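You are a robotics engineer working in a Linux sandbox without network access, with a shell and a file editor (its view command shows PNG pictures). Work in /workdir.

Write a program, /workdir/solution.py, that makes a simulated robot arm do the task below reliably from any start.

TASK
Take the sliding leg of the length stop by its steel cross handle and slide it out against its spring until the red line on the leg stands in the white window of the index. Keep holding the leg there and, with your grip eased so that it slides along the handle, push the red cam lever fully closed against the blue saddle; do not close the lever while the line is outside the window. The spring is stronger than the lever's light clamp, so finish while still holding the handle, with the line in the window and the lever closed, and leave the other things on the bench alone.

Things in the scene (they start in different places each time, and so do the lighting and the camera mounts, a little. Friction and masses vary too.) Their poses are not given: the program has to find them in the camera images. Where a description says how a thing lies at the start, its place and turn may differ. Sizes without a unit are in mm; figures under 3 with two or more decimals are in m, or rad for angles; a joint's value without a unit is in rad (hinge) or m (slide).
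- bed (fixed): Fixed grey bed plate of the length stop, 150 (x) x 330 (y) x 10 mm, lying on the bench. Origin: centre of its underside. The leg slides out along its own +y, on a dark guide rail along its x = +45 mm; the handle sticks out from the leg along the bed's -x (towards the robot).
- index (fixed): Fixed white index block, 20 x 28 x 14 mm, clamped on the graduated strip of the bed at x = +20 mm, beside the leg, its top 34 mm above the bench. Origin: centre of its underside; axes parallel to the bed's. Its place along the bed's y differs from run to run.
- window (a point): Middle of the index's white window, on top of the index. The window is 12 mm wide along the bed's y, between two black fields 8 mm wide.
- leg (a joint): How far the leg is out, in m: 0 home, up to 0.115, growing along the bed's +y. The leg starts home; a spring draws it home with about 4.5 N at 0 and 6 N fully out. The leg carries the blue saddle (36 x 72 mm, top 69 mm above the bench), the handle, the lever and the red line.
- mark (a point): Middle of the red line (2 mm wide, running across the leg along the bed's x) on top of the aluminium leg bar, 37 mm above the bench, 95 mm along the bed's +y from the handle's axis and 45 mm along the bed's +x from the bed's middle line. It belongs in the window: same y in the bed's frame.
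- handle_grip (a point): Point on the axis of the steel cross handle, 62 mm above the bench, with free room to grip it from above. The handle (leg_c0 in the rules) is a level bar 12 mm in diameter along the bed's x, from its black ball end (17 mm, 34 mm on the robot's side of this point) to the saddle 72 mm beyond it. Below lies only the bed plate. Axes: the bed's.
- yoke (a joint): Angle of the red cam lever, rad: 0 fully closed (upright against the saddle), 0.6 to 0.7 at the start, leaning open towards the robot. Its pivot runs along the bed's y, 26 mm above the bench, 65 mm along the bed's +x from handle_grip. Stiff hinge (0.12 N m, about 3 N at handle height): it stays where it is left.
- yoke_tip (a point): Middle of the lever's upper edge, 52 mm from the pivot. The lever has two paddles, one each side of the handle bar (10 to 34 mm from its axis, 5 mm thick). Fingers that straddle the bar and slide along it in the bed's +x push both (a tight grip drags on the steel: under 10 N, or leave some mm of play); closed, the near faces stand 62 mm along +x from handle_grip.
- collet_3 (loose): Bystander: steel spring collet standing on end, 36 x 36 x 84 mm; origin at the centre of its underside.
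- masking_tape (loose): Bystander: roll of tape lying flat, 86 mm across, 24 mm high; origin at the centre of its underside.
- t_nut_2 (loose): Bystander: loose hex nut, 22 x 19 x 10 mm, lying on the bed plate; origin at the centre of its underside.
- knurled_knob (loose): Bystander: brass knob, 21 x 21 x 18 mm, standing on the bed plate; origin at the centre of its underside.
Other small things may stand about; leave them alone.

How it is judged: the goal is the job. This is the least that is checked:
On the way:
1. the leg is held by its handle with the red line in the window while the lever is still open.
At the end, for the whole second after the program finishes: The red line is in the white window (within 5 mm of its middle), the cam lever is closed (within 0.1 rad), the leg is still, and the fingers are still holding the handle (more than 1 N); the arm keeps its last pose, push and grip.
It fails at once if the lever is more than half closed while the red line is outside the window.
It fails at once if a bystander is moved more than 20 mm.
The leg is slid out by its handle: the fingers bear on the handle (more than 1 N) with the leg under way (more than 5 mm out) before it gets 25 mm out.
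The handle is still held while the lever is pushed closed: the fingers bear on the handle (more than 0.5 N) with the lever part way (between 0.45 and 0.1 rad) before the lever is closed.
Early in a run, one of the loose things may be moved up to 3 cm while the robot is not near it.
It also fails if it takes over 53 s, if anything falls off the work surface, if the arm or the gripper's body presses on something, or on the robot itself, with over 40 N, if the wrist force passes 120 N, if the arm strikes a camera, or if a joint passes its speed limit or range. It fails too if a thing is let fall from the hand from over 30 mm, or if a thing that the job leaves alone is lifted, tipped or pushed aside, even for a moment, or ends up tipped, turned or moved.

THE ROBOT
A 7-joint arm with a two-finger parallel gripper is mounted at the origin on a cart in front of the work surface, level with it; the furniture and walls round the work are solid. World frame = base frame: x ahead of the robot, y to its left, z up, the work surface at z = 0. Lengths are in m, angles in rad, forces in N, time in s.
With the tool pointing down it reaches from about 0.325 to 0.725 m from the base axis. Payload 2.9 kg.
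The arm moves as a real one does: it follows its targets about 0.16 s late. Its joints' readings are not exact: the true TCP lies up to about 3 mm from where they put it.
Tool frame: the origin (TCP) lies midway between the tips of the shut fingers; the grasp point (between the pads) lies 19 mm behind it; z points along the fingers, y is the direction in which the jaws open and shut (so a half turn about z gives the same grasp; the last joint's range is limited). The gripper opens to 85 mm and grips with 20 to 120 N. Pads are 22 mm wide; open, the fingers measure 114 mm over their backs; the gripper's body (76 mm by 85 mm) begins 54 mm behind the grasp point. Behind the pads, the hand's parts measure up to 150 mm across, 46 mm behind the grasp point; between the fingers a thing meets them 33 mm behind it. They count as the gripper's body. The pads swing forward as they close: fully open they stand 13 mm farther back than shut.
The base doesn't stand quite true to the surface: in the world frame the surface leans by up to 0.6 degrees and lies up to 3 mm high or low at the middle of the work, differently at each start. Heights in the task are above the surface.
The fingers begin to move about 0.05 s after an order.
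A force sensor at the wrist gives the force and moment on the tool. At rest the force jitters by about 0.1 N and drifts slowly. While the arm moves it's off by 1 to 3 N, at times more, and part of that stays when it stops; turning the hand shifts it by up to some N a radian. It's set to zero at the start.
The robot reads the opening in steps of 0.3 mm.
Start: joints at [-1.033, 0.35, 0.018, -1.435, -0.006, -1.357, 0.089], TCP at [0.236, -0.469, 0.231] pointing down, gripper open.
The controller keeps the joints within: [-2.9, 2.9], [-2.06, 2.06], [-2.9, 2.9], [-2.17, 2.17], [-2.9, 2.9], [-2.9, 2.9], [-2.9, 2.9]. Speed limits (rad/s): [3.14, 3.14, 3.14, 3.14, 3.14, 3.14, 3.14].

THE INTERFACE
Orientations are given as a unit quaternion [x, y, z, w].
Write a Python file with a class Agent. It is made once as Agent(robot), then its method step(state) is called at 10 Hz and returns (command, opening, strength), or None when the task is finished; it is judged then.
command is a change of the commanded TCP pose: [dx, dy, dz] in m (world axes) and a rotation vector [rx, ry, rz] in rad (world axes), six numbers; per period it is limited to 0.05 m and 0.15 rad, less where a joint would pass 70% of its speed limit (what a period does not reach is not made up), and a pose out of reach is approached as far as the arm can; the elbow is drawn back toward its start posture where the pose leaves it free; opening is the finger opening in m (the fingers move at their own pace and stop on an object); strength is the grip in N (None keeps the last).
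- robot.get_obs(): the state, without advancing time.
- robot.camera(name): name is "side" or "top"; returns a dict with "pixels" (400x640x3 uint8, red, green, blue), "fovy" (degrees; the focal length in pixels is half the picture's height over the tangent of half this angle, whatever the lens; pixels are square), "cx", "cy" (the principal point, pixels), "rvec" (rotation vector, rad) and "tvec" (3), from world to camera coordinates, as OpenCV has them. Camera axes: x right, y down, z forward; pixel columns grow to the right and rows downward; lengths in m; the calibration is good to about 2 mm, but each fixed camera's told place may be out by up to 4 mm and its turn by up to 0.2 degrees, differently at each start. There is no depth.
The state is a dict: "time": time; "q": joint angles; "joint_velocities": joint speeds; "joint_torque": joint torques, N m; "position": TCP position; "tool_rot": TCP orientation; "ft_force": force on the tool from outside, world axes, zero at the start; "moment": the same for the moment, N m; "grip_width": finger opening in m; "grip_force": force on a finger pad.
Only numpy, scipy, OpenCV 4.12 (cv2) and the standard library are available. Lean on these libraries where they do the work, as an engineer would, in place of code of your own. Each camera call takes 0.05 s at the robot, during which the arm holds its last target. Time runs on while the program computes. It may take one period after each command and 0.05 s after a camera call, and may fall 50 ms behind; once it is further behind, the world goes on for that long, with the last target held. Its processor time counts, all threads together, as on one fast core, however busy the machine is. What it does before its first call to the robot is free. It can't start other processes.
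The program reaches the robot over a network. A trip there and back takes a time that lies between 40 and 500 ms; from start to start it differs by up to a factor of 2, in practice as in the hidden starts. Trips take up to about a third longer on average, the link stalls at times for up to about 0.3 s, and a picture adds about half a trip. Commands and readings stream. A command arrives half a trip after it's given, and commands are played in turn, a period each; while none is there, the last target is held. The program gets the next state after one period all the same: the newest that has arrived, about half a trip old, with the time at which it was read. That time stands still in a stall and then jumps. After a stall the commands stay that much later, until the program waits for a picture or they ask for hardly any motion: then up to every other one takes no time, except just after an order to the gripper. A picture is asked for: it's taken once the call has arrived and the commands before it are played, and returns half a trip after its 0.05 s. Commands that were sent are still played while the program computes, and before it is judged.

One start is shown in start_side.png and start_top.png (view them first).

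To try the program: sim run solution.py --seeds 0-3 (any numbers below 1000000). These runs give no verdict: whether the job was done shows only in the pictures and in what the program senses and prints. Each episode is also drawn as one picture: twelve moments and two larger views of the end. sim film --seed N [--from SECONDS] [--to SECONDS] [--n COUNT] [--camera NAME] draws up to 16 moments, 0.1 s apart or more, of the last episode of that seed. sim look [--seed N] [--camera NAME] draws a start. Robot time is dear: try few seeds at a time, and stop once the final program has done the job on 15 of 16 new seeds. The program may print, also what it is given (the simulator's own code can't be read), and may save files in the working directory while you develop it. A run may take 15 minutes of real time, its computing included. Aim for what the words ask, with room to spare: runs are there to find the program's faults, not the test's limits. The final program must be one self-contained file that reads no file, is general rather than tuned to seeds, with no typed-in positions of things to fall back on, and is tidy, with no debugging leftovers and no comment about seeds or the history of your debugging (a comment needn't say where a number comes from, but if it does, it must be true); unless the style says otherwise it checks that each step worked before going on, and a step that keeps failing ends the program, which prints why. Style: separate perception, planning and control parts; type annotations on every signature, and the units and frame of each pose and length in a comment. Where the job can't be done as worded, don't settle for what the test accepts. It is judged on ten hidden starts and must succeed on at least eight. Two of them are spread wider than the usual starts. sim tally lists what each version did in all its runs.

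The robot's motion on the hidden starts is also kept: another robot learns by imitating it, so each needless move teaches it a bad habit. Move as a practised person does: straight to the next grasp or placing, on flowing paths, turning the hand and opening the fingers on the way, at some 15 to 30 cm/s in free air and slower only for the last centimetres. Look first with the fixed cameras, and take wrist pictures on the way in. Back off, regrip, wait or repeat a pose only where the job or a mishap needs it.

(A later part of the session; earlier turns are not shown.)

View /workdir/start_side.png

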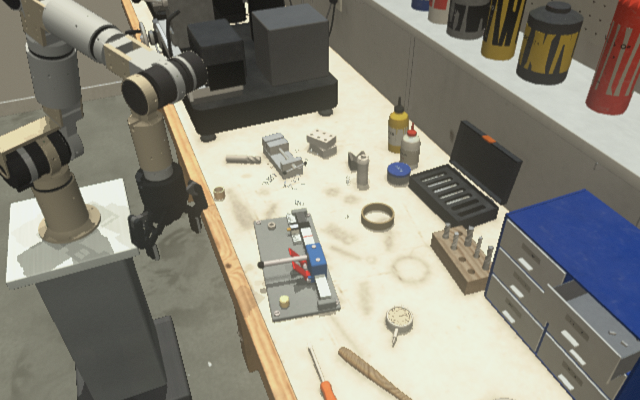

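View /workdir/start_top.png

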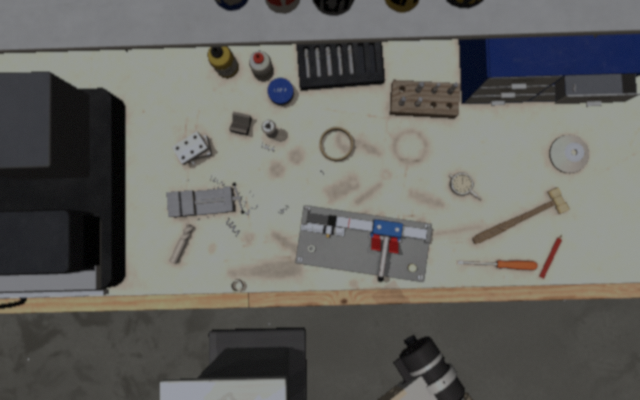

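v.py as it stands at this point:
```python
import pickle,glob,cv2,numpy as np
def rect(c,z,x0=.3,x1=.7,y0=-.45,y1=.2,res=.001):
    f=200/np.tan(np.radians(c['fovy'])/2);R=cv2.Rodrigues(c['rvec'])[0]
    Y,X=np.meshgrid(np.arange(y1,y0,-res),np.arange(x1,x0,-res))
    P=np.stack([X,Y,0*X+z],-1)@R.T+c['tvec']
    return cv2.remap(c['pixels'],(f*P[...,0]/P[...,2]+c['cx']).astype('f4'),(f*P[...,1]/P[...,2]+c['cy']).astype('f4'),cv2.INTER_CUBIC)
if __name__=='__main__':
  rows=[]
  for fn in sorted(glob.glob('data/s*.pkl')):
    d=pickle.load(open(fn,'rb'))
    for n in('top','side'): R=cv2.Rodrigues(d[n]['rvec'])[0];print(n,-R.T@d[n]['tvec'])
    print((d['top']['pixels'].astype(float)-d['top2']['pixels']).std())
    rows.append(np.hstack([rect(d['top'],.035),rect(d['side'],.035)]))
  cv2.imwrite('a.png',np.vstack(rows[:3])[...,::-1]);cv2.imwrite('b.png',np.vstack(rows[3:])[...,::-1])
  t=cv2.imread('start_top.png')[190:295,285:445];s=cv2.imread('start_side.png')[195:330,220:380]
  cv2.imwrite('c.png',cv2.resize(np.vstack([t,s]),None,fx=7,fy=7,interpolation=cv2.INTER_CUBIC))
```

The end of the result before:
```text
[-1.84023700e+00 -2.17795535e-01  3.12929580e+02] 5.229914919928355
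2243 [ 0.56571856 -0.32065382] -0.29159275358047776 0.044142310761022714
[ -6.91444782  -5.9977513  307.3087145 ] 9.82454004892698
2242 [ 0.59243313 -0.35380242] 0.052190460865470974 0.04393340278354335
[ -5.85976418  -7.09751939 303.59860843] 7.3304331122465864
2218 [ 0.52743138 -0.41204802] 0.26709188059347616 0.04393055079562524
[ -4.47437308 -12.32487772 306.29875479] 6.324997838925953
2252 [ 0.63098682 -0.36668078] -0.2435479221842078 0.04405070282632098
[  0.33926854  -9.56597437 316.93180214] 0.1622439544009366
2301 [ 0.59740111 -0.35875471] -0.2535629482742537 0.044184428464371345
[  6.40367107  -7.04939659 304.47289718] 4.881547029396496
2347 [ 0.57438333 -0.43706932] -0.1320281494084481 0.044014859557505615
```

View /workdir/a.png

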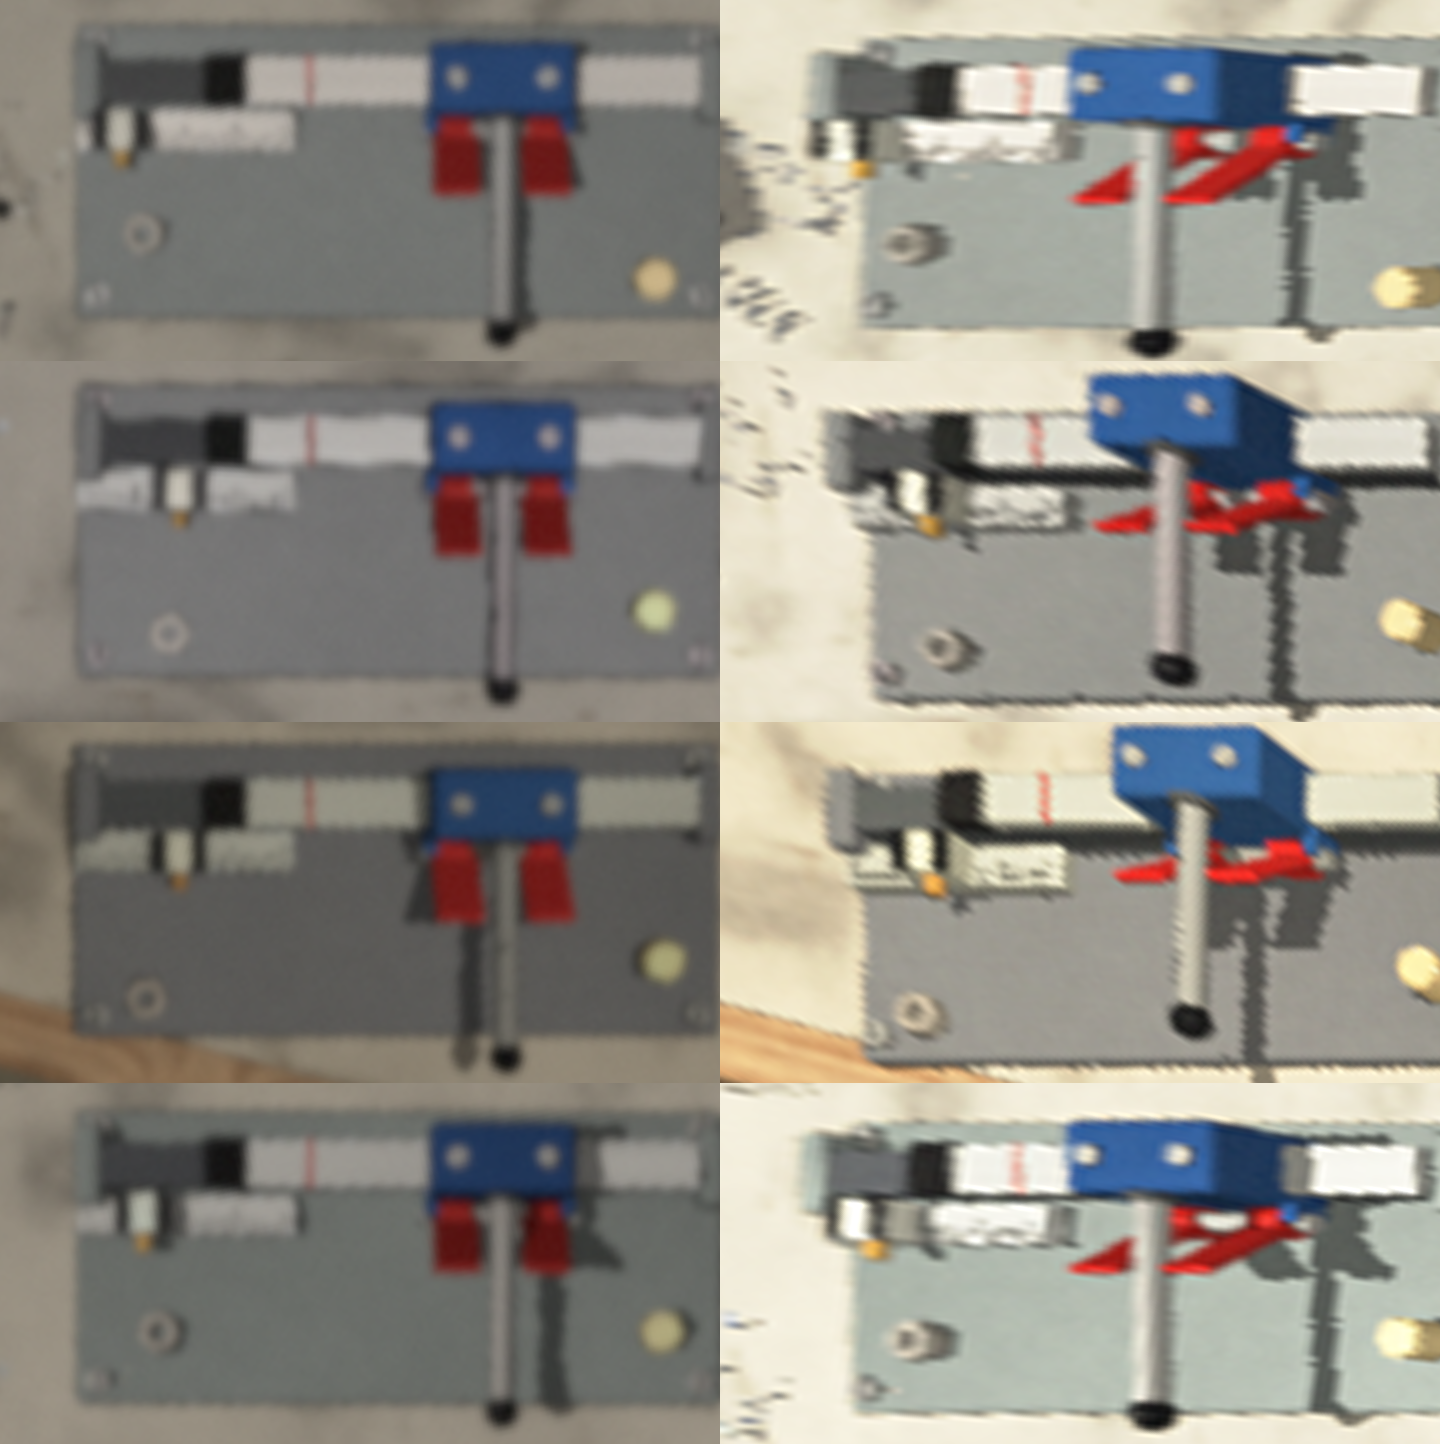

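```bash
cd /workdir; cat > perc.py <<'E'
"""Set a length stop: slide its leg out to the index and close the cam lever.

Units are m, rad, N and s unless a comment says otherwise. Frames:
  world    the robot's base frame.
  fixture  axes of the bed; origin on the bench under the middle of the saddle
           with the leg home. The leg slides along +y, the handle points to -x.
"""
from __future__ import annotations

from collections.abc import Generator
from dataclasses import dataclass
from typing import Any

import cv2
import numpy as np
from scipy import ndimage
from scipy.spatial.transform import Rotation

Array = np.ndarray
State = dict[str, Any]
Command = tuple[list[float], float, float]  # pose change (world), opening [m], grip [N]
Steps = Generator[Command, None, None]

# Geometry of the length stop: points in the fixture frame with the leg home [m].
SADDLE_TOP = np.array([0.0, 0.0, 0.070])  # midway between the two screw heads
GRIP = np.array([-0.090, 0.0, 0.062])
BALL = np.array([-0.124, 0.0, 0.062])
MARK = np.array([0.0, 0.095, 0.037])
WINDOW = np.array([-0.025, 0.0, 0.034])  # its y has to be measured
# Sizes [m].
SADDLE_SIZE = (0.036, 0.072)  # along fixture x and y
SCREW_PITCH = 0.044
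SCREW_RADIUS = 0.004
BALL_RADIUS = 0.0085
HANDLE_DIAMETER = 0.012
LEG_TRAVEL = 0.115
LEVER_SHUT_FACE = 0.062  # from GRIP along fixture x to the paddles of the closed lever


class TaskError(Exception):
    """A step failed and the task cannot go on."""


# ------------------------------------------------------------------ perception

CELL = 0.001  # side of one cell of a rectified picture [m]


@dataclass(frozen=True)
class Frame:
    """A level frame on the bench."""

    origin: Array  # world [m]
    yaw: float  # about world z [rad]

    def direction(self, vectors: Array) -> Array:
        """Turn vectors (..., 3) from this frame's axes into the world's."""
        return vectors @ Rotation.from_euler("z", self.yaw).as_matrix().T

    def to_world(self, points: Array) -> Array:
        """Points (..., 3) of this frame in the world frame [m]."""
        return self.origin + self.direction(points)


WORLD = Frame(np.zeros(3), 0.0)


class View:
    """One calibrated picture."""

    def __init__(self, shot: dict[str, Any]) -> None:
        self.pixels = shot["pixels"].astype(np.float32)
        self.focal = 0.5 * self.pixels.shape[0] / np.tan(np.radians(shot["fovy"]) / 2)  # [px]
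        self.centre = np.array([shot["cx"], shot["cy"]])  # [px]
        self.rotation = Rotation.from_rotvec(shot["rvec"]).as_matrix()  # world to camera
        self.shift = np.asarray(shot["tvec"])  # world to camera [m]

    def rectify(self, frame: Frame, middle: Array, half: tuple[float, float]) -> tuple[Array, Array]:
        """Resample the level rectangle middle +- half (in `frame` [m]), rows along x.

        Returns the RGB cells and each cell's place in `frame` [m].
        """
        xs, ys = (CELL * np.arange(-round(h / CELL), round(h / CELL) + 1) for h in half)
        places = middle + np.stack(np.broadcast_arrays(xs[:, None], ys[None, :], 0.0), axis=-1)
        seen = frame.to_world(places) @ self.rotation.T + self.shift
        uv = (self.focal * seen[..., :2] / seen[..., 2:] + self.centre).astype(np.float32)
        return np.clip(cv2.remap(self.pixels, uv, None, cv2.INTER_CUBIC), 0, 255), places


def tint(cells: Array, channel: int) -> Array:
    """How far one colour channel exceeds the other two, relative to brightness."""
    others = np.delete(cells, channel, axis=-1).max(axis=-1)
    return (cells[..., channel] - others) / (cells.sum(axis=-1) + 20)


def draw(half: tuple[float, float], discs: list[tuple[float, float]], radius: float) -> Array:
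    """Template of size +- half with soft bright discs at the given (x, y) [m]."""
    xs, ys = (CELL * np.arange(-round(h / CELL), round(h / CELL) + 1) for h in half)
    gap = np.min([np.hypot(xs[:, None] - x, ys[None, :] - y) for x, y in discs], axis=0)
    return np.clip(0.5 + (radius - gap) / (4 * CELL), 0, 1)


def bands(half: tuple[float, float], spans: list[tuple[float, float]]) -> Array:
    """Template of size +- half with soft bright bands across it, each (y, width) [m]."""
    xs, ys = (CELL * np.arange(-round(h / CELL), round(h / CELL) + 1) for h in half)
    depth = np.max([width / 2 - np.abs(ys - y) for y, width in spans], axis=0)
    return np.tile(np.clip(0.5 + depth / (4 * CELL), 0, 1), (len(xs), 1))


SCREWS_TEMPLATE = draw((0.009, 0.030), [(0, -SCREW_PITCH / 2), (0, SCREW_PITCH / 2)], SCREW_RADIUS)
BALL_TEMPLATE = -draw((0.012, 0.012), [(0, 0)], BALL_RADIUS)
MARK_TEMPLATE = bands((0.008, 0.009), [(0, 0.003)])
WINDOW_TEMPLATE = -bands((0.005, 0.014), [(-0.010, 0.008), (0.010, 0.008)])


def match(image: Array, places: Array, template: Array) -> tuple[Array, float]:
    """Where the template fits best, as a sub-cell place [m], and its correlation."""
    score = cv2.matchTemplate(image.astype(np.float32), template.astype(np.float32), cv2.TM_CCOEFF_NORMED)
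    peak = ndimage.label(score > score.max() - 0.04)[0]
    weight = (score - score.max() + 0.04) * (peak == peak.flat[score.argmax()])
    cell = np.array(ndimage.center_of_mass(weight)) + (np.array(template.shape) - 1) / 2
    return places[0, 0] + CELL * np.append(cell, 0.0), float(score.max())


def find_saddle(top: View) -> Frame:
    """Rough fixture frame from the blue saddle and the red paddles beside it."""
    cells, places = top.rectify(WORLD, np.array([0.58, -0.20, SADDLE_TOP[2]]), (0.28, 0.52))
    red = tint(cells, 0) > 0.25
    labels, count = ndimage.label(tint(cells, 2) > 0.10)
    area = SADDLE_SIZE[0] * SADDLE_SIZE[1] / CELL**2
    sizes = np.bincount(labels.ravel(), minlength=count + 1)
    candidates = []
    for label in np.flatnonzero((sizes > 0.4 * area) & (sizes < 1.8 * area)):
        middle = places[labels == label].mean(axis=0)
        paddles = places[red]
        paddles = paddles[np.linalg.norm(paddles - middle, axis=1) < 0.075]
        if len(paddles) > 400:
            away = middle - paddles.mean(axis=0)
            candidates.append((len(paddles), Frame(middle * [1, 1, 0], np.arctan2(away[1], away[0]))))
    if not candidates:
        raise TaskError("no blue saddle with a red lever is in sight")
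    return max(candidates, key=lambda candidate: candidate[0])[1]


def find_screws(view: View, frame: Frame, out: float, reach: float) -> tuple[Array, float]:
    """SADDLE_TOP in `frame` [m], sought within `reach` of the leg being `out` [m]."""
    cells, places = view.rectify(frame, SADDLE_TOP + [0, out, 0], (0.009 + 0.014, 0.030 + reach))
    return match(cells[..., 0], places, SCREWS_TEMPLATE)


def find_ball(view: View, frame: Frame, out: float, reach: float) -> tuple[Array, float]:
    """BALL in `frame` [m], sought within `reach` of the leg being `out` [m]."""
    cells, places = view.rectify(frame, BALL + [0, out, 0], (0.012 + 0.014, 0.012 + reach))
    grey = cells.mean(axis=-1)
    return match(np.minimum(grey, 0.6 * np.median(grey)), places, BALL_TEMPLATE)


def find_mark(view: View, frame: Frame, out: float, reach: float) -> tuple[Array, float]:
    """MARK in `frame` [m], sought within `reach` of the leg being `out` [m]."""
    cells, places = view.rectify(frame, MARK + [0, out, 0], (0.008, 0.009 + reach))
    return match(cells[..., 0] - cells[..., 1:].mean(axis=-1), places, MARK_TEMPLATE)


def find_window(view: View, frame: Frame) -> tuple[Array, float]:
    """WINDOW in `frame` [m], sought wherever the mark can be brought."""
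    middle = WINDOW + [0, MARK[1] + LEG_TRAVEL / 2 + 0.008, 0]
    cells, places = view.rectify(frame, middle, (0.005, 0.014 + LEG_TRAVEL / 2 - 0.005))
    return match(cells.mean(axis=-1), places, WINDOW_TEMPLATE)


def refine_frame(view: View, frame: Frame) -> tuple[Frame, float]:
    """Fixture frame as this view sees it, with the leg home, and the weakest match."""
    for reach in (0.025, 0.008):
        saddle, saddle_score = find_screws(view, frame, 0.0, reach)
        ball, ball_score = find_ball(view, frame, 0.0, reach)
        along = saddle - ball
        frame = Frame(frame.to_world(saddle * [1, 1, 0]), frame.yaw + np.arctan2(along[1], along[0]))
    return frame, min(saddle_score, ball_score)
E
cat > t.py <<'E'
from perc import *
import pickle,glob,time
np.set_printoptions(precision=1,suppress=True)
for fn in sorted(glob.glob('data/s*.pkl')):
    d=pickle.load(open(fn,'rb'));t=time.process_time()
    top,side=View(d['top']),View(d['side']);f=find_saddle(top);print('rough',f.origin*1e3,round(f.yaw,3))
    for v in(top,side):
        f,s=refine_frame(v,f);print('  ',f.origin*1e3,round(f.yaw,4),round(s,2),*[(p*1e3,round(s,2)) for p,s in(find_ball(v,f,0,.008),find_mark(v,f,0,.01),find_window(v,f))])
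    print(time.process_time()-t)
E
python3 t.py | sed 's/array//g'
```

```text
rough [ 563.9 -320.9    0. ] -0.306
   [ 565.6 -320.6    0. ] -0.2812 0.67 (([-123.9,   -0. ,   62. ]), 0.67) (([ 0., 95., 37.]), 0.91) (([-25. , 190.4,  34. ]), 0.95)
   [ 561.6 -318.1    0. ] -0.2927 0.86 (([-124.5,   -0. ,   62. ]), 0.86) (([ 0., 95., 37.]), 0.83) (([-25. , 191.2,  34. ]), 0.92)
0.17642736999999997
rough [ 590.8 -353.2    0. ] 0.03
   [ 592.3 -353.7    0. ] 0.0461 0.71 (([-123.2,    0. ,   62. ]), 0.71) (([ 0. , 94.8, 37. ]), 0.92) (([-25. , 160.5,  34. ]), 0.98)
   [ 592.4 -357.1    0. ] 0.0664 0.88 (([-124.3,    0. ,   62. ]), 0.9) (([ 0., 94., 37.]), 0.84) (([-25. , 159.7,  34. ]), 0.93)
0.15966210999999997
rough [ 526.3 -409.5    0. ] 0.25
   [ 527.5 -412.     0. ] 0.2684 0.64 (([-124.6,    0. ,   62. ]), 0.64) (([ 0., 95., 37.]), 0.94) (([-25. , 160.9,  34. ]), 0.96)
   [ 532.3 -419.     0. ] 0.2626 0.92 (([-124.4,   -0. ,   62. ]), 0.93) (([ 0., 95., 37.]), 0.94) (([-25. , 160.3,  34. ]), 0.95)
0.15863108199999987
rough [ 627.7 -366.6    0. ] -0.268
   [ 630.9 -366.6    0. ] -0.241 0.68 (([-124.4,   -0. ,   62. ]), 0.68) (([ 0., 95., 37.]), 0.93) (([-25. , 178.9,  34. ]), 0.93)
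   [ 629.  -362.2    0. ] -0.235 0.87 (([-124.4,   -0. ,   62. ]), 0.88) (([ 0. , 96.6, 37. ]), 0.86) (([-25. , 182.2,  34. ]), 0.91)
0.1547926700000002
rough [ 595.5 -357.4    0. ] -0.273
   [ 597.3 -358.7    0. ] -0.2551 0.72 (([-124.4,    0. ,   62. ]), 0.72) (([ 0., 95., 37.]), 0.93) (([-25. , 157.5,  34. ]), 0.98)
   [ 601.5 -358.4    0. ] -0.2513 0.85 (([-124.9,   -0. ,   62. ]), 0.85) (([ 0. , 94.4, 37. ]), 0.85) (([-25. , 157.3,  34. ]), 0.95)
0.14398403500000012
rough [ 572.6 -434.1    0. ] -0.159
   [ 574.3 -437.     0. ] -0.1322 0.66 (([-123.6,   -0. ,   62. ]), 0.66) (([ 0. , 95.1, 37. ]), 0.92) (([-25. , 158.2,  34. ]), 0.97)
   [ 574.3 -436.8    0. ] -0.1215 0.83 (([-124.7,   -0. ,   62. ]), 0.83) (([ 0., 96., 37.]), 0.87) (([-25. , 159.9,  34. ]), 0.93)
0.1428174740000001
```

```bash
cd /workdir; python3 - <<'E'
s=open('perc.py').read()
a=s.index('def find_ball');b=s.index('def find_mark')
s=s[:a]+'''def find_bar(view: View, frame: Frame, y: float) -> tuple[Array, float]:
    """Middle of the leg bar's top in `frame` [m], at the given y [m]."""
    cells, places = view.rectify(frame, np.array([0.0, y, MARK[2]]), (0.018 + 0.016, 0.010))
    return match(cells.mean(axis=-1), places, BAR_TEMPLATE)


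'''+s[b:]
s=s.replace('BALL_TEMPLATE = -draw((0.012, 0.012), [(0, 0)], BALL_RADIUS)','BAR_TEMPLATE = bands((0.010, 0.018), [(0, BAR_WIDTH)]).T')
s=s.replace('BALL_RADIUS = 0.0085','BAR_WIDTH = 0.026').replace('BALL = np.array([-0.124, 0.0, 0.062])\n','')
s=s[:s.index('def refine_frame')]+'''def refine_frame(view: View, frame: Frame) -> tuple[Frame, float]:
    """Fixture frame as this view sees it, with the leg home, and the weakest match."""
    for reach in (0.020, 0.008):
        saddle, saddle_score = find_screws(view, frame, 0.0, reach)
        (back, back_score), (front, front_score) = (find_bar(view, frame, y) for y in (-0.080, 0.112))
        along = front - back
        frame = Frame(frame.to_world(saddle * [1, 1, 0]), frame.yaw + np.arctan2(-along[0], along[1]))
    return frame, min(saddle_score, back_score, front_score)
'''
open('perc.py','w').write(s)
E
sed -i 's/find_ball(v,f,0,.008)/find_bar(v,f,.112),find_bar(v,f,-.08),find_screws(v,f,0,.01)/' t.py; python3 t.py | sed 's/array//g'
cat perc.py > exp.py; cat >> exp.py <<'E'

import pickle,time
np.set_printoptions(precision=1,suppress=True,linewidth=200)
class Agent:
    def __init__(s,robot): s.r=robot;s.g=None;s.op=.085;s.f=None;s.tag='';s.pics={}
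    def step(s,st):
        s.st=st
        if s.g is None: s.g=s.run();s.p=np.array(st['position']);s.R=Rotation.from_quat(st['tool_rot'])
        if s.f is not None:
            M=Rotation.from_euler('z',-s.f.yaw);L=lambda p:(M.apply(p-s.f.origin)-GRIP)*1e3
            print(s.tag,'%.2f'%st['time'],L(s.p),L(st['position']),M.apply(st['ft_force']),'%.1f %.1f %.1f'%(s.op*1e3,st['grip_width']*1e3,st['grip_force']))
        return next(s.g,None)
    def go(s,p,R=None,op=None):
        R=s.R if R is None else R
        c=[*(p-s.p),*(R*s.R.inv()).as_rotvec()];s.p=p;s.R=R
        if op is not None:s.op=op
        return c,s.op,20.
    def line(s,q,n):
        a=s.p;b=s.f.to_world(GRIP+np.array(q)*1e-3)
        for t in np.arange(1,n+1)/n: yield s.go(a+(b-a)*(3*t*t-2*t**3))
    def wait(s,n):
        for _ in range(n): yield s.go(s.p)
    def pic(s,k): s.pics[k]={n:s.r.camera(n) for n in('top','side')}
    def run(s):
        s.pic('a');top,side=View(s.pics['a']['top']),View(s.pics['a']['side'])
        f,_=refine_frame(top,find_saddle(top));g,_=refine_frame(side,f)
        d=(find_window(top,f)[0]-find_mark(top,f,0,.01)[0])[1]*1e3;print(d,f,g)
        s.f=Frame(f.origin+(g.origin-f.origin)*[.5,.2,0],f.yaw)
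        R1=Rotation.from_euler('z',f.yaw)*Rotation.from_euler('x',np.pi);R0=s.R;rv=(R1*R0.inv()).as_rotvec()
        e=s.f.to_world(GRIP-[0,0,.019]);C=[s.p,s.p+(e-s.p)*[.6,.6,0],e+[0,0,.14],e]
        s.tag='app'
        for t in np.arange(1,21)/20:
            u=t**3*(10-15*t+6*t*t);w=min(1,u/.8)
            yield s.go((1-u)**3*C[0]+3*u*(1-u)**2*C[1]+3*u*u*(1-u)*C[2]+u**3*C[3],Rotation.from_rotvec(rv*(3*w*w-2*w**3))*R0,.045)
        yield from s.wait(5);s.tag='close';s.op=0.
        yield from s.wait(12);s.pic('b');s.tag='slide'
        yield from s.line([0,d,-19],10);yield from s.wait(5);s.pic('c');s.tag='ease';s.op=.015
        yield from s.line([0,d+1.5,-19],3);yield from s.wait(6);s.pic('d');s.tag='push'
        yield from s.line([40,d+1.5,-19],10)
        for x in np.arange(41,62,1.):
            if s.f.direction(np.array([1.,0,0]))@s.st['ft_force']<-15:break
            yield from s.line([x,d+1.5,-19],1)
        s.tag='hold';yield from s.wait(8);s.pic('e');s.op=0.
        yield from s.wait(8);s.pic('f')
        pickle.dump((s.pics,f,g,d),open('/workdir/data/e%d.pkl'%(time.time()*10%1e6),'wb'))
E
sim run exp.py --seeds 0; ls pics data
```

```text
rough [ 563.9 -320.9    0. ] -0.306
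   [ 565.7 -320.6    0. ] -0.2976 0.81 (([  0.4, 112. ,  37. ]), 0.81) (([  0.4, -80. ,  37. ]), 0.96) (([ 0.,  0., 70.]), 0.9) (([ 0. , 95.1, 37. ]), 0.92) (([-25., 190.,  34.]), 0.95)
   [ 561.6 -318.1    0. ] -0.2999 0.82 (([  0.6, 112. ,  37. ]), 0.82) (([  0.6, -80. ,  37. ]), 0.87) (([ 0.,  0., 70.]), 0.87) (([ 0., 95., 37.]), 0.82) (([-25. , 191.1,  34. ]), 0.92)
0.19176573399999997
rough [ 590.8 -353.2    0. ] 0.03
   [ 592.3 -353.7    0. ] 0.0467 0.81 (([  0.2, 112. ,  37. ]), 0.81) (([  0.2, -80. ,  37. ]), 0.93) (([ 0., -0., 70.]), 0.9) (([ 0. , 94.8, 37. ]), 0.92) (([-25. , 160.5,  34. ]), 0.98)
   [ 592.4 -357.1    0. ] 0.0515 0.66 (([ -1.1, 112. ,  37. ]), 0.66) (([ -1.1, -80. ,  37. ]), 0.76) (([-0., -0., 70.]), 0.88) (([ 0. , 94.3, 37. ]), 0.85) (([-25. , 159.3,  34. ]), 0.93)
0.15374354099999987
rough [ 526.3 -409.5    0. ] 0.25
   [ 527.4 -412.     0. ] 0.2661 0.73 (([  0.6, 112. ,  37. ]), 0.74) (([  0.5, -80. ,  37. ]), 0.95) (([-0.,  0., 70.]), 0.91) (([ 0., 95., 37.]), 0.94) (([-25. , 160.8,  34. ]), 0.96)
   [ 532.3 -419.1    0. ] 0.2644 0.58 (([ -0.6, 112. ,  37. ]), 0.65) (([ -0.6, -80. ,  37. ]), 0.58) (([-0.1, -0. , 70. ]), 0.92) (([ 0., 95., 37.]), 0.94) (([-25. , 160.4,  34. ]), 0.95)
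0.14210064300000003
rough [ 627.7 -366.6    0. ] -0.268
   [ 630.9 -366.6    0. ] -0.2506 0.86 (([  0.5, 112. ,  37. ]), 0.86) (([  0.5, -80. ,  37. ]), 0.93) (([-0.,  0., 70.]), 0.89) (([ 0., 95., 37.]), 0.93) (([-25. , 178.8,  34. ]), 0.93)
   [ 629.  -362.2    0. ] -0.2532 0.88 (([  0.3, 112. ,  37. ]), 0.88) (([  0.4, -80. ,  37. ]), 0.93) (([ 0.1, -0. , 70. ]), 0.89) (([ 0. , 96.6, 37. ]), 0.86) (([-25. , 181.9,  34. ]), 0.9)
0.13594072299999982
rough [ 595.5 -357.4    0. ] -0.273
   [ 597.3 -358.7    0. ] -0.2578 0.85 (([  1., 112.,  37.]), 0.85) (([  1., -80.,  37.]), 0.89) (([-0.,  0., 70.]), 0.91) (([ 0., 95., 37.]), 0.93) (([-25. , 157.5,  34. ]), 0.98)
   [ 601.5 -358.4    0. ] -0.2498 0.86 (([  0.4, 112. ,  37. ]), 0.86) (([  0.4, -80. ,  37. ]), 0.86) (([-0.1,  0.1, 70. ]), 0.91) (([ 0. , 94.4, 37. ]), 0.85) (([-25. , 157.3,  34. ]), 0.95)
0.13472240300000005
rough [ 572.6 -434.1    0. ] -0.159
   [ 574.3 -437.     0. ] -0.1343 0.82 (([  0.5, 112. ,  37. ]), 0.82) (([  0.5, -80. ,  37. ]), 0.93) (([ 0.,  0., 70.]), 0.91) (([ 0. , 95.1, 37. ]), 0.92) (([-25. , 158.2,  34. ]), 0.97)
   [ 574.3 -436.8    0. ] -0.131 0.9 (([ -0.3, 112. ,  37. ]), 0.9) (([ -0.2, -80. ,  37. ]), 0.9) (([-0.2,  0.1, 70. ]), 0.92) (([ 0., 96., 37.]), 0.87) (([-25. , 159.7,  34. ]), 0.93)
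0.14687527600000005
seed 0: ran (13.97 s, 0.08 s of it while the program computed)
  peaks (forces smoothed over 0.04 s; joint_speed as a share of its limit): {'wrist_N': 27.98, 'joint_speed': 0.21}
  printed:
    94.86081649233525 Frame(origin=array([ 0.6, -0.3,  0. ]), yaw=np.float64(-0.2975676397247881)) Frame(origin=array([ 0.6, -0.3,  0. ]), yaw=np.float64(-0.29990822375305654))
    app 0.46 [-177.2 -236.7  169. ] [-177.5 -237.3  169.1] [ 0.  -0.1  0. ] 45.0 85.5 0.0
    app 0.57 [-174.8 -233.5  169. ] [-177.5 -237.3  169.1] [ 0.  -0.2 -0.1] 45.0 75.4 0.0
    app 0.67 [-169.1 -225.9  168.9] [-177.4 -237.2  169.4] [-0.2 -0.1  0.1] 45.0 61.5 0.0
    app 0.72 [-159.4 -212.9  168.5] [-177.1 -236.9  169.7] [-0.2 -0.2 -0.2] 45.0 54.1 0.0
    app 0.87 [-145.6 -194.6  167.4] [-172.2 -231.   171.6] [-0.6 -1.   0.1] 45.0 45.1 0.0
    app 0.96 [-128.4 -171.5  165. ] [-163.9 -219.2  170.5] [-0.9 -1.1 -0.3] 45.0 45.1 0.0
    app 1.07 [-108.7 -145.3  160.5] [-149.1 -199.7  168.7] [-1.   0.4 -0. ] 45.0 45.1 0.0
    app 1.17 [ -88.  -117.5  153.1] [-132.2 -178.   166.4] [-0.  -0.4 -0.4] 45.0 45.1 0.0
    app 1.27 [-67.5 -90.2 142.2] [-114.6 -154.6  162.7] [-0.5 -0.1 -0.1] 45.0 45.1 0.0
    app 1.37 [-48.8 -65.2 127.5] [ -96.2 -130.5  158.8] [-1.2  1.  -0.6] 45.0 45.1 0.0
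    app 1.47 [-32.9 -43.9 109.2] [ -76.3 -103.9  151.1] [-0.1 -0.1 -0. ] 45.0 45.1 0.0
    app 1.57 [-20.3 -27.2  87.9] [-56.4 -76.5 138.4] [-0.9 -0.2  0.3] 45.0 45.1 0.0
    app 1.66 [-11.3 -15.1  65.1] [-39.8 -53.3 123.4] [0.5 1.  0.7] 45.0 45.1 0.0
    app 1.77 [-5.5 -7.4 42.3] [-25.2 -33.6 102.4] [-0.7  1.6 -0.6] 45.0 45.1 0.0
    app 1.87 [-2.2 -3.  21.6] [-14.7 -19.2  80.8] [ 0.3  0.4 -0. ] 45.0 45.1 0.0
    app 1.97 [-0.7 -0.9  4.4] [-7.1 -8.4 58.7] [ 0.5 -0.4 -0.3] 45.0 45.1 0.0
    app 2.07 [-0.2 -0.2 -8. ] [-1.8 -0.2 37.7] [ 0.  -0.  -0.7] 45.0 45.1 0.0
    app 2.17 [ -0.   -0.  -15.4] [ 0.6  3.3 19.5] [-0.6  0.  -0.8] 45.0 45.1 0.0
    app 2.27 [ -0.   -0.  -18.5] [1.8 4.9 5.1] [-0.6  0.5  0.2] 45.0 45.1 0.0
    app 2.37 [  0.  -0. -19.] [ 1.   3.5 -6. ] [-0.8 -0.2 -1. ] 45.0 45.1 0.0
    app 2.47 [  0.  -0. -19.] [ -0.1   1.1 -12.7] [-0.5  0.1 -0.4] 45.0 45.1 0.0
    app 2.57 [  0.  -0. -19.] [ -0.7  -0.8 -15.8] [-0.2 -0.3 -0.1] 45.0 45.1 0.0
    app 2.65 [  0.  -0. -19.] [ -1.3  -1.  -17.3] [-0.1 -0.  -0.2] 45.0 45.1 0.0
    app 2.77 [  0.  -0. -19.] [ -2.3  -1.1 -18.5] [-0.2  0.2 -0.4] 45.0 45.1 0.0
    app 2.86 [  0.  -0. -19.] [ -3.   -1.  -19.1] [-0.4 -0.2 -0.1] 45.0 45.1 0.0
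    close 2.96 [  0.  -0. -19.] [ -3.7  -0.8 -19.7] [-0.3  0.  -0. ] 0.0 45.1 0.0
    close 3.07 [  0.  -0. -19.] [ -4.1  -0.7 -20. ] [-0.3  0.1 -0.4] 0.0 38.0 0.0
    close 3.17 [  0.  -0. -19.] [ -3.3  -0.8 -19.5] [-0.3 -0.1 -0.5] 0.0 22.9 0.0
    close 3.27 [  0.  -0. -19.] [ -2.9  -1.8 -19.2] [-0.  -0.9 -0.5] 0.0 11.3 27.1
    close 3.37 [  0.  -0. -19.] [ -2.9  -1.7 -19.2] [-0.6 -0.8 -0.9] 0.0 11.3 27.1
    close 3.47 [  0.  -0. -19.] [ -2.9  -1.7 -19.2] [-0.8 -0.6 -1.5] 0.0 11.3 27.1
    close 3.56 [  0.  -0. -19.] [ -2.9  -1.7 -19.2] [-0.7 -0.6 -1.9] 0.0 11.3 27.0
    close 3.67 [  0.  -0. -19.] [ -2.9  -1.7 -19.2] [-0.7 -0.5 -2.6] 0.0 11.3 27.0
    close 3.77 [  0.  -0. -19.] [ -2.9  -1.7 -19.1] [-1.2 -0.4 -2.6] 0.0 11.3 26.9
    close 3.86 [  0.  -0. -19.] [ -2.8  -1.7 -19.1] [-1.5 -0.4 -2.8] 0.0 11.3 26.9
    close 3.97 [  0.  -0. -19.] [ -2.8  -1.7 -19.1] [-1.9 -0.2 -3.1] 0.0 11.3 26.9
    close 4.06 [  0.  -0. -19.] [ -2.8  -1.7 -19.1] [-2.2 -0.1 -3.2] 0.0 11.3 26.9
    slide 4.50 [  0.    2.7 -19. ] [ -2.7  -1.7 -19.1] [-3.8 -0.2 -4.2] 0.0 11.3 26.8
    slide 4.61 [  0.    9.9 -19. ] [ -2.8  -1.7 -19.1] [-4.2 -1.4 -5.3] 0.0 11.3 26.7
    slide 4.71 [  0.   20.5 -19. ] [ -2.8  -1.8 -19. ] [-3.1 -2.3 -9.3] 0.0 11.3 26.3
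    slide 4.80 [  0.   33.4 -19. ] [ -2.7  -0.5 -19. ] [ -6.4  -6.  -11.4] 0.0 11.3 26.1
    slide 4.90 [  0.   47.4 -19. ] [ -2.9   7.  -19.1] [-9.6 -6.3  3.3] 0.0 11.3 27.5
    slide 5.01 [ -0.   61.5 -19. ] [ -3.   19.1 -19.1] [-10.3  -6.5   4.8] 0.0 11.3 27.7
    slide 5.10 [ -0.   74.4 -19. ] [ -3.1  31.2 -19. ] [-12.4  -6.5   5.2] 0.0 11.3 27.8
    slide 5.21 [ -0.  85. -19.] [ -3.2  45.5 -18.9] [-12.3  -7.    6.5] 0.0 11.3 27.9
    slide 5.31 [ -0.   92.2 -19. ] [ -3.3  57.9 -18.9] [-12.7  -6.8   6.9] 0.0 11.3 27.9
    slide 5.41 [ -0.   94.9 -19. ] [ -3.4  69.  -18.8] [-14.3  -6.    7.8] 0.0 11.3 28.0
    slide 5.51 [ -0.   94.9 -19. ] [ -3.5  77.2 -18.8] [-14.3  -6.5   8.9] 0.0 11.3 28.1
    slide 5.61 [ -0.   94.9 -19. ] [ -3.5  81.7 -18.7] [-14.4  -5.9   9.1] 0.0 11.3 28.1
    slide 5.71 [ -0.   94.9 -19. ] [ -3.5  83.3 -18.7] [-13.9  -6.6   8.5] 0.0 11.3 28.1
    slide 5.81 [ -0.   94.9 -19. ] [ -3.5  83.9 -18.7] [-13.4  -6.3   7.3] 0.0 11.3 28.0
    slide 5.90 [ -0.   94.9 -19. ] [ -3.5  84.1 -18.7] [-12.7  -6.5   6.4] 0.0 11.3 27.8
    ease 6.35 [ -0.   95.2 -19. ] [ -3.5  84.5 -18.7] [-11.   -6.3   3.9] 15.0 11.3 27.6
    ease 6.45 [  0.  96. -19.] [ -1.5  85.3 -18.7] [-5.8 -6.  -2.4] 15.0 14.8 3.1
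    ease 6.56 [  0.   96.4 -19. ] [ -1.5  85.4 -18.6] [-4.9 -7.  -2.6] 15.0 15.1 3.1
    ease 6.66 [  0.   96.4 -19. ] [ -1.5  86.1 -18.7] [-4.5 -6.2 -1.5] 15.0 15.1 3.1
    ease 6.76 [  0.   96.4 -19. ] [ -1.5  86.6 -18.7] [-4.4 -6.1 -1.9] 15.0 15.1 3.1
    ease 6.86 [  0.   96.4 -19. ] [ -1.5  86.9 -18.6] [-3.9 -6.2 -3.1] 15.0 15.1 3.1
    ease 6.95 [  0.   96.4 -19. ] [ -1.5  87.  -18.6] [-3.4 -6.1 -3.6] 15.0 15.1 3.1
    ease 7.06 [  0.   96.4 -19. ] [ -1.5  87.1 -18.6] [-2.8 -6.2 -4.5] 15.0 15.1 3.0
    ease 7.15 [  0.   96.4 -19. ] [ -1.5  87.2 -18.6] [-2.3 -6.1 -5.2] 15.0 15.1 3.0
    push 7.57 [  1.1  96.4 -19. ] [ -1.5  87.4 -18.5] [-1.1 -6.2 -6. ] 15.0 15.1 3.0
    push 7.67 [  4.2  96.4 -19. ] [ -1.5  87.4 -18.4] [-2.7 -6.1 -5.3] 15.0 15.1 3.0
    push 7.78 [  8.6  96.4 -19. ] [ -0.   87.4 -17.7] [-5.3 -5.2 -1.3] 15.0 15.1 2.7
    push 7.88 [ 14.1  96.4 -19. ] [  2.7  87.4 -17.3] [-5.6 -5.1 -0.2] 15.0 15.1 2.7
    push 7.97 [ 20.   96.4 -19. ] [  6.6  87.2 -17.1] [-5.9 -5.7 -0.1] 15.0 15.1 2.7
    push 8.07 [ 25.9  96.4 -19. ] [ 11.4  87.1 -17.1] [-5.7 -5.  -0.1] 15.0 15.1 2.7
    push 8.17 [ 31.4  96.4 -19. ] [ 16.4  86.9 -17. ] [-6.  -5.6  0.1] 15.0 15.1 2.7
    push 8.27 [ 35.8  96.4 -19. ] [ 20.7  86.9 -17.1] [-10.5  -5.7   4.1] 15.0 15.1 5.3
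    push 8.38 [ 38.9  96.4 -19. ] [ 22.1  86.3 -16.8] [-23.4  -6.   17.2] 15.0 15.1 11.9
    push 8.47 [ 40.   96.4 -19. ] [ 28.7  86.  -16.6] [-13.8  -6.7   7.1] 15.0 15.1 6.6
    push 8.57 [ 41.   96.4 -19. ] [ 33.1  86.8 -16.7] [-10.8  -6.2   4.7] 15.0 15.1 5.5
    push 8.67 [ 42.   96.4 -19. ] [ 35.5  86.9 -16.8] [-10.5  -6.7   4. ] 15.0 15.1 5.2
    push 8.77 [ 43.   96.4 -19. ] [ 37.   86.9 -16.9] [-9.9 -6.2  3.7] 15.0 15.1 5.0
    push 8.87 [ 44.   96.4 -19. ] [ 38.2  86.9 -16.9] [-10.   -6.1   3.4] 15.0 15.1 4.8
    push 8.97 [ 45.   96.4 -19. ] [ 39.5  86.9 -16.9] [-9.4 -6.3  3.5] 15.0 15.1 4.6
    push 9.07 [ 46.   96.4 -19. ] [ 40.7  86.9 -16.8] [-9.3 -6.1  3.3] 15.0 15.1 4.5
    push 9.18 [ 47.   96.4 -19. ] [ 41.8  86.9 -16.8] [-9.  -5.7  3.1] 15.0 15.1 4.4
    push 9.28 [ 48.   96.4 -19. ] [ 42.9  86.9 -16.8] [-8.9 -5.6  3.3] 15.0 15.1 4.3
    push 9.37 [ 49.   96.4 -19. ] [ 43.8  86.9 -16.8] [-8.5 -5.5  2.9] 15.0 15.1 4.2
    push 9.45 [ 50.   96.4 -19. ] [ 44.7  86.8 -16.8] [-8.7 -5.6  2.9] 15.0 15.1 4.2
    push 9.57 [ 51.   96.4 -19. ] [ 46.   86.8 -16.8] [-8.5 -5.6  2.7] 15.0 15.1 4.2
    push 9.67 [ 52.   96.4 -19. ] [ 46.9  86.8 -16.8] [-8.5 -5.9  2.9] 15.0 15.1 4.1
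    push 9.78 [ 53.   96.4 -19. ] [ 47.9  86.7 -16.8] [-8.4 -5.8  2.7] 15.0 15.1 4.1
    push 9.88 [ 54.   96.4 -19. ] [ 48.9  86.7 -16.8] [-8.4 -5.7  2.7] 15.0 15.1 4.1
    push 9.96 [ 55.   96.4 -19. ] [ 49.8  86.7 -16.8] [-8.4 -5.9  2.7] 15.0 15.1 4.0
    push 10.07 [ 56.   96.4 -19. ] [ 50.8  86.6 -16.8] [-8.4 -5.9  2.7] 15.0 15.1 4.1
    push 10.18 [ 57.   96.4 -19. ] [ 51.2  86.7 -16.8] [-10.4  -5.7   4.7] 15.0 15.1 5.2
    push 10.27 [ 58.   96.4 -19. ] [ 51.3  86.7 -16.8] [-13.2  -5.6   6.6] 15.0 15.1 6.5
    push 10.38 [ 59.   96.4 -19. ] [ 51.4  86.2 -16.8] [-15.9  -5.8   8.7] 15.0 15.1 8.0
    hold 10.47 [ 59.   96.4 -19. ] [ 51.4  86.1 -16.8] [-18.5  -5.6  10.6] 15.0 15.1 9.4
    hold 10.57 [ 59.   96.4 -19. ] [ 51.4  85.9 -16.8] [-20.6  -5.8  12. ] 15.0 15.1 10.4
    hold 10.68 [ 59.   96.4 -19. ] [ 51.4  85.8 -16.8] [-21.5  -5.7  12.8] 15.0 15.1 10.9
    hold 10.78 [ 59.   96.4 -19. ] [ 51.5  85.9 -16.8] [-21.9  -5.6  13. ] 15.0 15.1 11.0
    hold 10.87 [ 59.   96.4 -19. ] [ 51.5  85.9 -16.8] [-22.   -5.6  13.1] 15.0 15.1 11.0
    hold 10.96 [ 59.   96.4 -19. ] [ 51.5  85.9 -16.8] [-22.2  -5.7  13.1] 15.0 15.1 11.0
    hold 11.07 [ 59.   96.4 -19. ] [ 51.5  85.8 -16.8] [-22.4  -5.6  13.2] 15.0 15.1 11.0
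    hold 11.18 [ 59.   96.4 -19. ] [ 51.5  85.8 -16.8] [-22.4  -5.7  13.3] 15.0 15.1 11.0
    hold 11.61 [ 59.   96.4 -19. ] [ 51.5  85.8 -16.8] [-22.6  -5.7  13.4] 0.0 15.1 11.0
    hold 11.71 [ 59.   96.4 -19. ] [ 51.5  85.7 -16.9] [-22.6  -7.3  14.4] 0.0 11.3 27.8
    hold 11.81 [ 59.   96.4 -19. ] [ 51.5  85.7 -16.9] [-22.3  -5.9  14.4] 0.0 11.3 27.7
    hold 11.91 [ 59.   96.4 -19. ] [ 51.5  85.7 -16.9] [-22.   -6.1  13.2] 0.0 11.3 27.5
    hold 12.01 [ 59.   96.4 -19. ] [ 51.5  85.7 -16.9] [-21.9  -6.1  12.9] 0.0 11.3 27.5
    hold 12.10 [ 59.   96.4 -19. ] [ 51.5  85.7 -16.9] [-22.   -6.1  13. ] 0.0 11.3 27.5
    hold 12.21 [ 59.   96.4 -19. ] [ 51.5  85.7 -16.8] [-22.2  -6.   13.3] 0.0 11.3 27.5
    hold 12.30 [ 59.   96.4 -19. ] [ 51.5  85.7 -16.9] [-22.1  -6.   13.1] 0.0 11.3 27.5
seed 0 drawn, picture: /workdir/pics/film_7_0.png
1 run
data:
e142289.pkl
s0_98693.pkl
s1_98781.pkl
s2_98859.pkl
s3_98950.pkl
s4_3112.pkl
s5_3303.pkl

pics:
film_7_0.png
```

View /workdir/pics/film_7_0.png

```bash
cd /workdir; cat > t2.py <<'E'
from perc import *
import pickle,glob,sys
import __main__
np.set_printoptions(precision=1,suppress=True)
class U(pickle.Unpickler):
    def find_class(s,m,n): return Frame if n=='Frame' else super().find_class(m,n)
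pics,f,g,d=U(open(sorted(glob.glob('data/e*'))[-1],'rb')).load()
rows=[]
for k,p in pics.items():
    r=[];o=0 if k in 'ab' else d*1e-3-.005
    for n,fr in(('top',f),('side',g)):
        v=View(p[n]);r.append(v.rectify(fr,np.array([-.05,.1,.037]),(.11,.17))[0][::-1,::-1])
        print(k,n,[(p*1e3,round(s,2)) for p,s in(find_screws(v,fr,o,.02),find_mark(v,fr,o,.02),find_window(v,fr))])
    rows.append(np.hstack(r))
cv2.imwrite('a.png',cv2.resize(np.hstack([np.vstack(rows[:3]),np.vstack(rows[3:])])[...,::-1],None,fx=1.4,fy=1.4))
E
python3 t2.py
```

View /workdir/a.png

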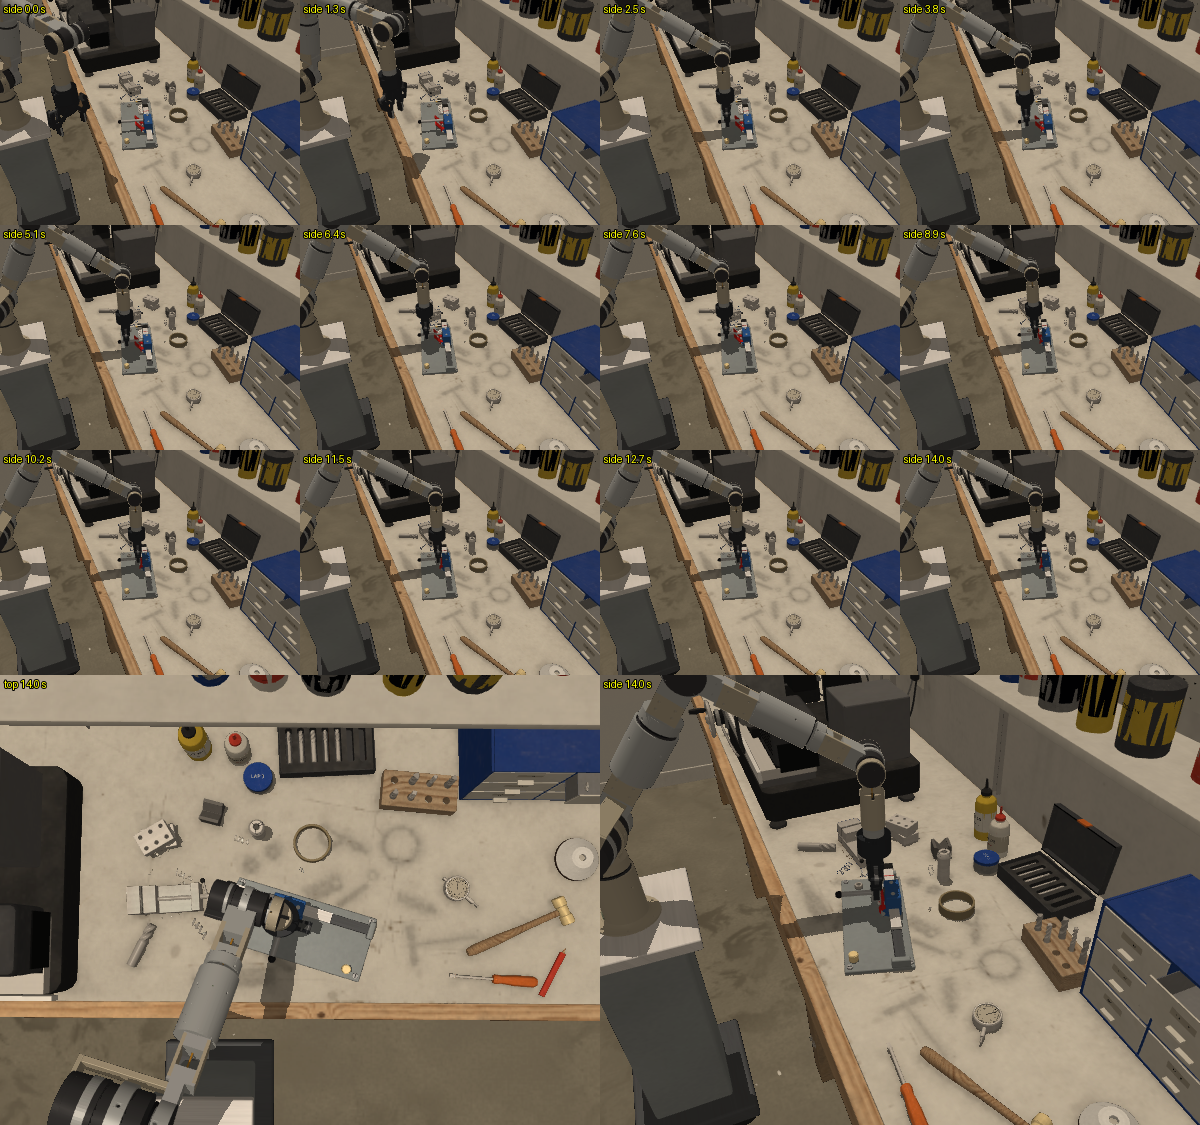

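```text
a top [(array([ 0.,  0., 70.]), 0.9), (array([ 0. , 95.1, 37. ]), 0.92), (array([-25., 190.,  34.]), 0.95)]
a side [(array([ 0.,  0., 70.]), 0.87), (array([ 0., 95., 37.]), 0.82), (array([-25. , 191.1,  34. ]), 0.92)]
b top [(array([-0., -0., 70.]), 0.9), (array([ 0. , 95.1, 37. ]), 0.92), (array([-25., 190.,  34.]), 0.95)]
b side [(array([ 0.1,  0. , 70. ]), 0.87), (array([ 0., 95., 37.]), 0.82), (array([-25. , 191.1,  34. ]), 0.92)]
c top [(array([-0.5, 86.3, 70. ]), 0.9), (array([  0. , 181.9,  37. ]), 0.93), (array([-25., 190.,  34.]), 0.95)]
c side [(array([-0.5, 86.9, 70. ]), 0.83), (array([  0. , 183.3,  37. ]), 0.81), (array([-25. , 191.1,  34. ]), 0.92)]
d top [(array([-0.5, 87.6, 70. ]), 0.9), (array([  0. , 183.1,  37. ]), 0.93), (array([-25., 190.,  34.]), 0.95)]
d side [(array([-0.6, 88.3, 70. ]), 0.82), (array([  0. , 183.9,  37. ]), 0.81), (array([-25. , 191.1,  34. ]), 0.92)]
e top [(array([ 1.2, 84.2, 70. ]), 0.38), (array([  0. , 178.8,  37. ]), 0.3), (array([-25. , 186.1,  34. ]), 0.6)]
e side [(array([-0.5, 84.3, 70. ]), 0.79), (array([  0. , 182.5,  37. ]), 0.8), (array([-25. , 178.9,  34. ]), 0.36)]
f top [(array([ 1.1, 85. , 70. ]), 0.34), (array([  0. , 178.3,  37. ]), 0.38), (array([-25., 186.,  34.]), 0.6)]
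f side [(array([-0.7, 85.8, 70. ]), 0.77), (array([  0. , 183.9,  37. ]), 0.82), (array([-25. , 178.9,  34. ]), 0.4)]
[ WARN:0@0.316] global loadsave.cpp:1063 imwrite_ Unsupported depth image for selected encoder is fallbacked to CV_8U.
```

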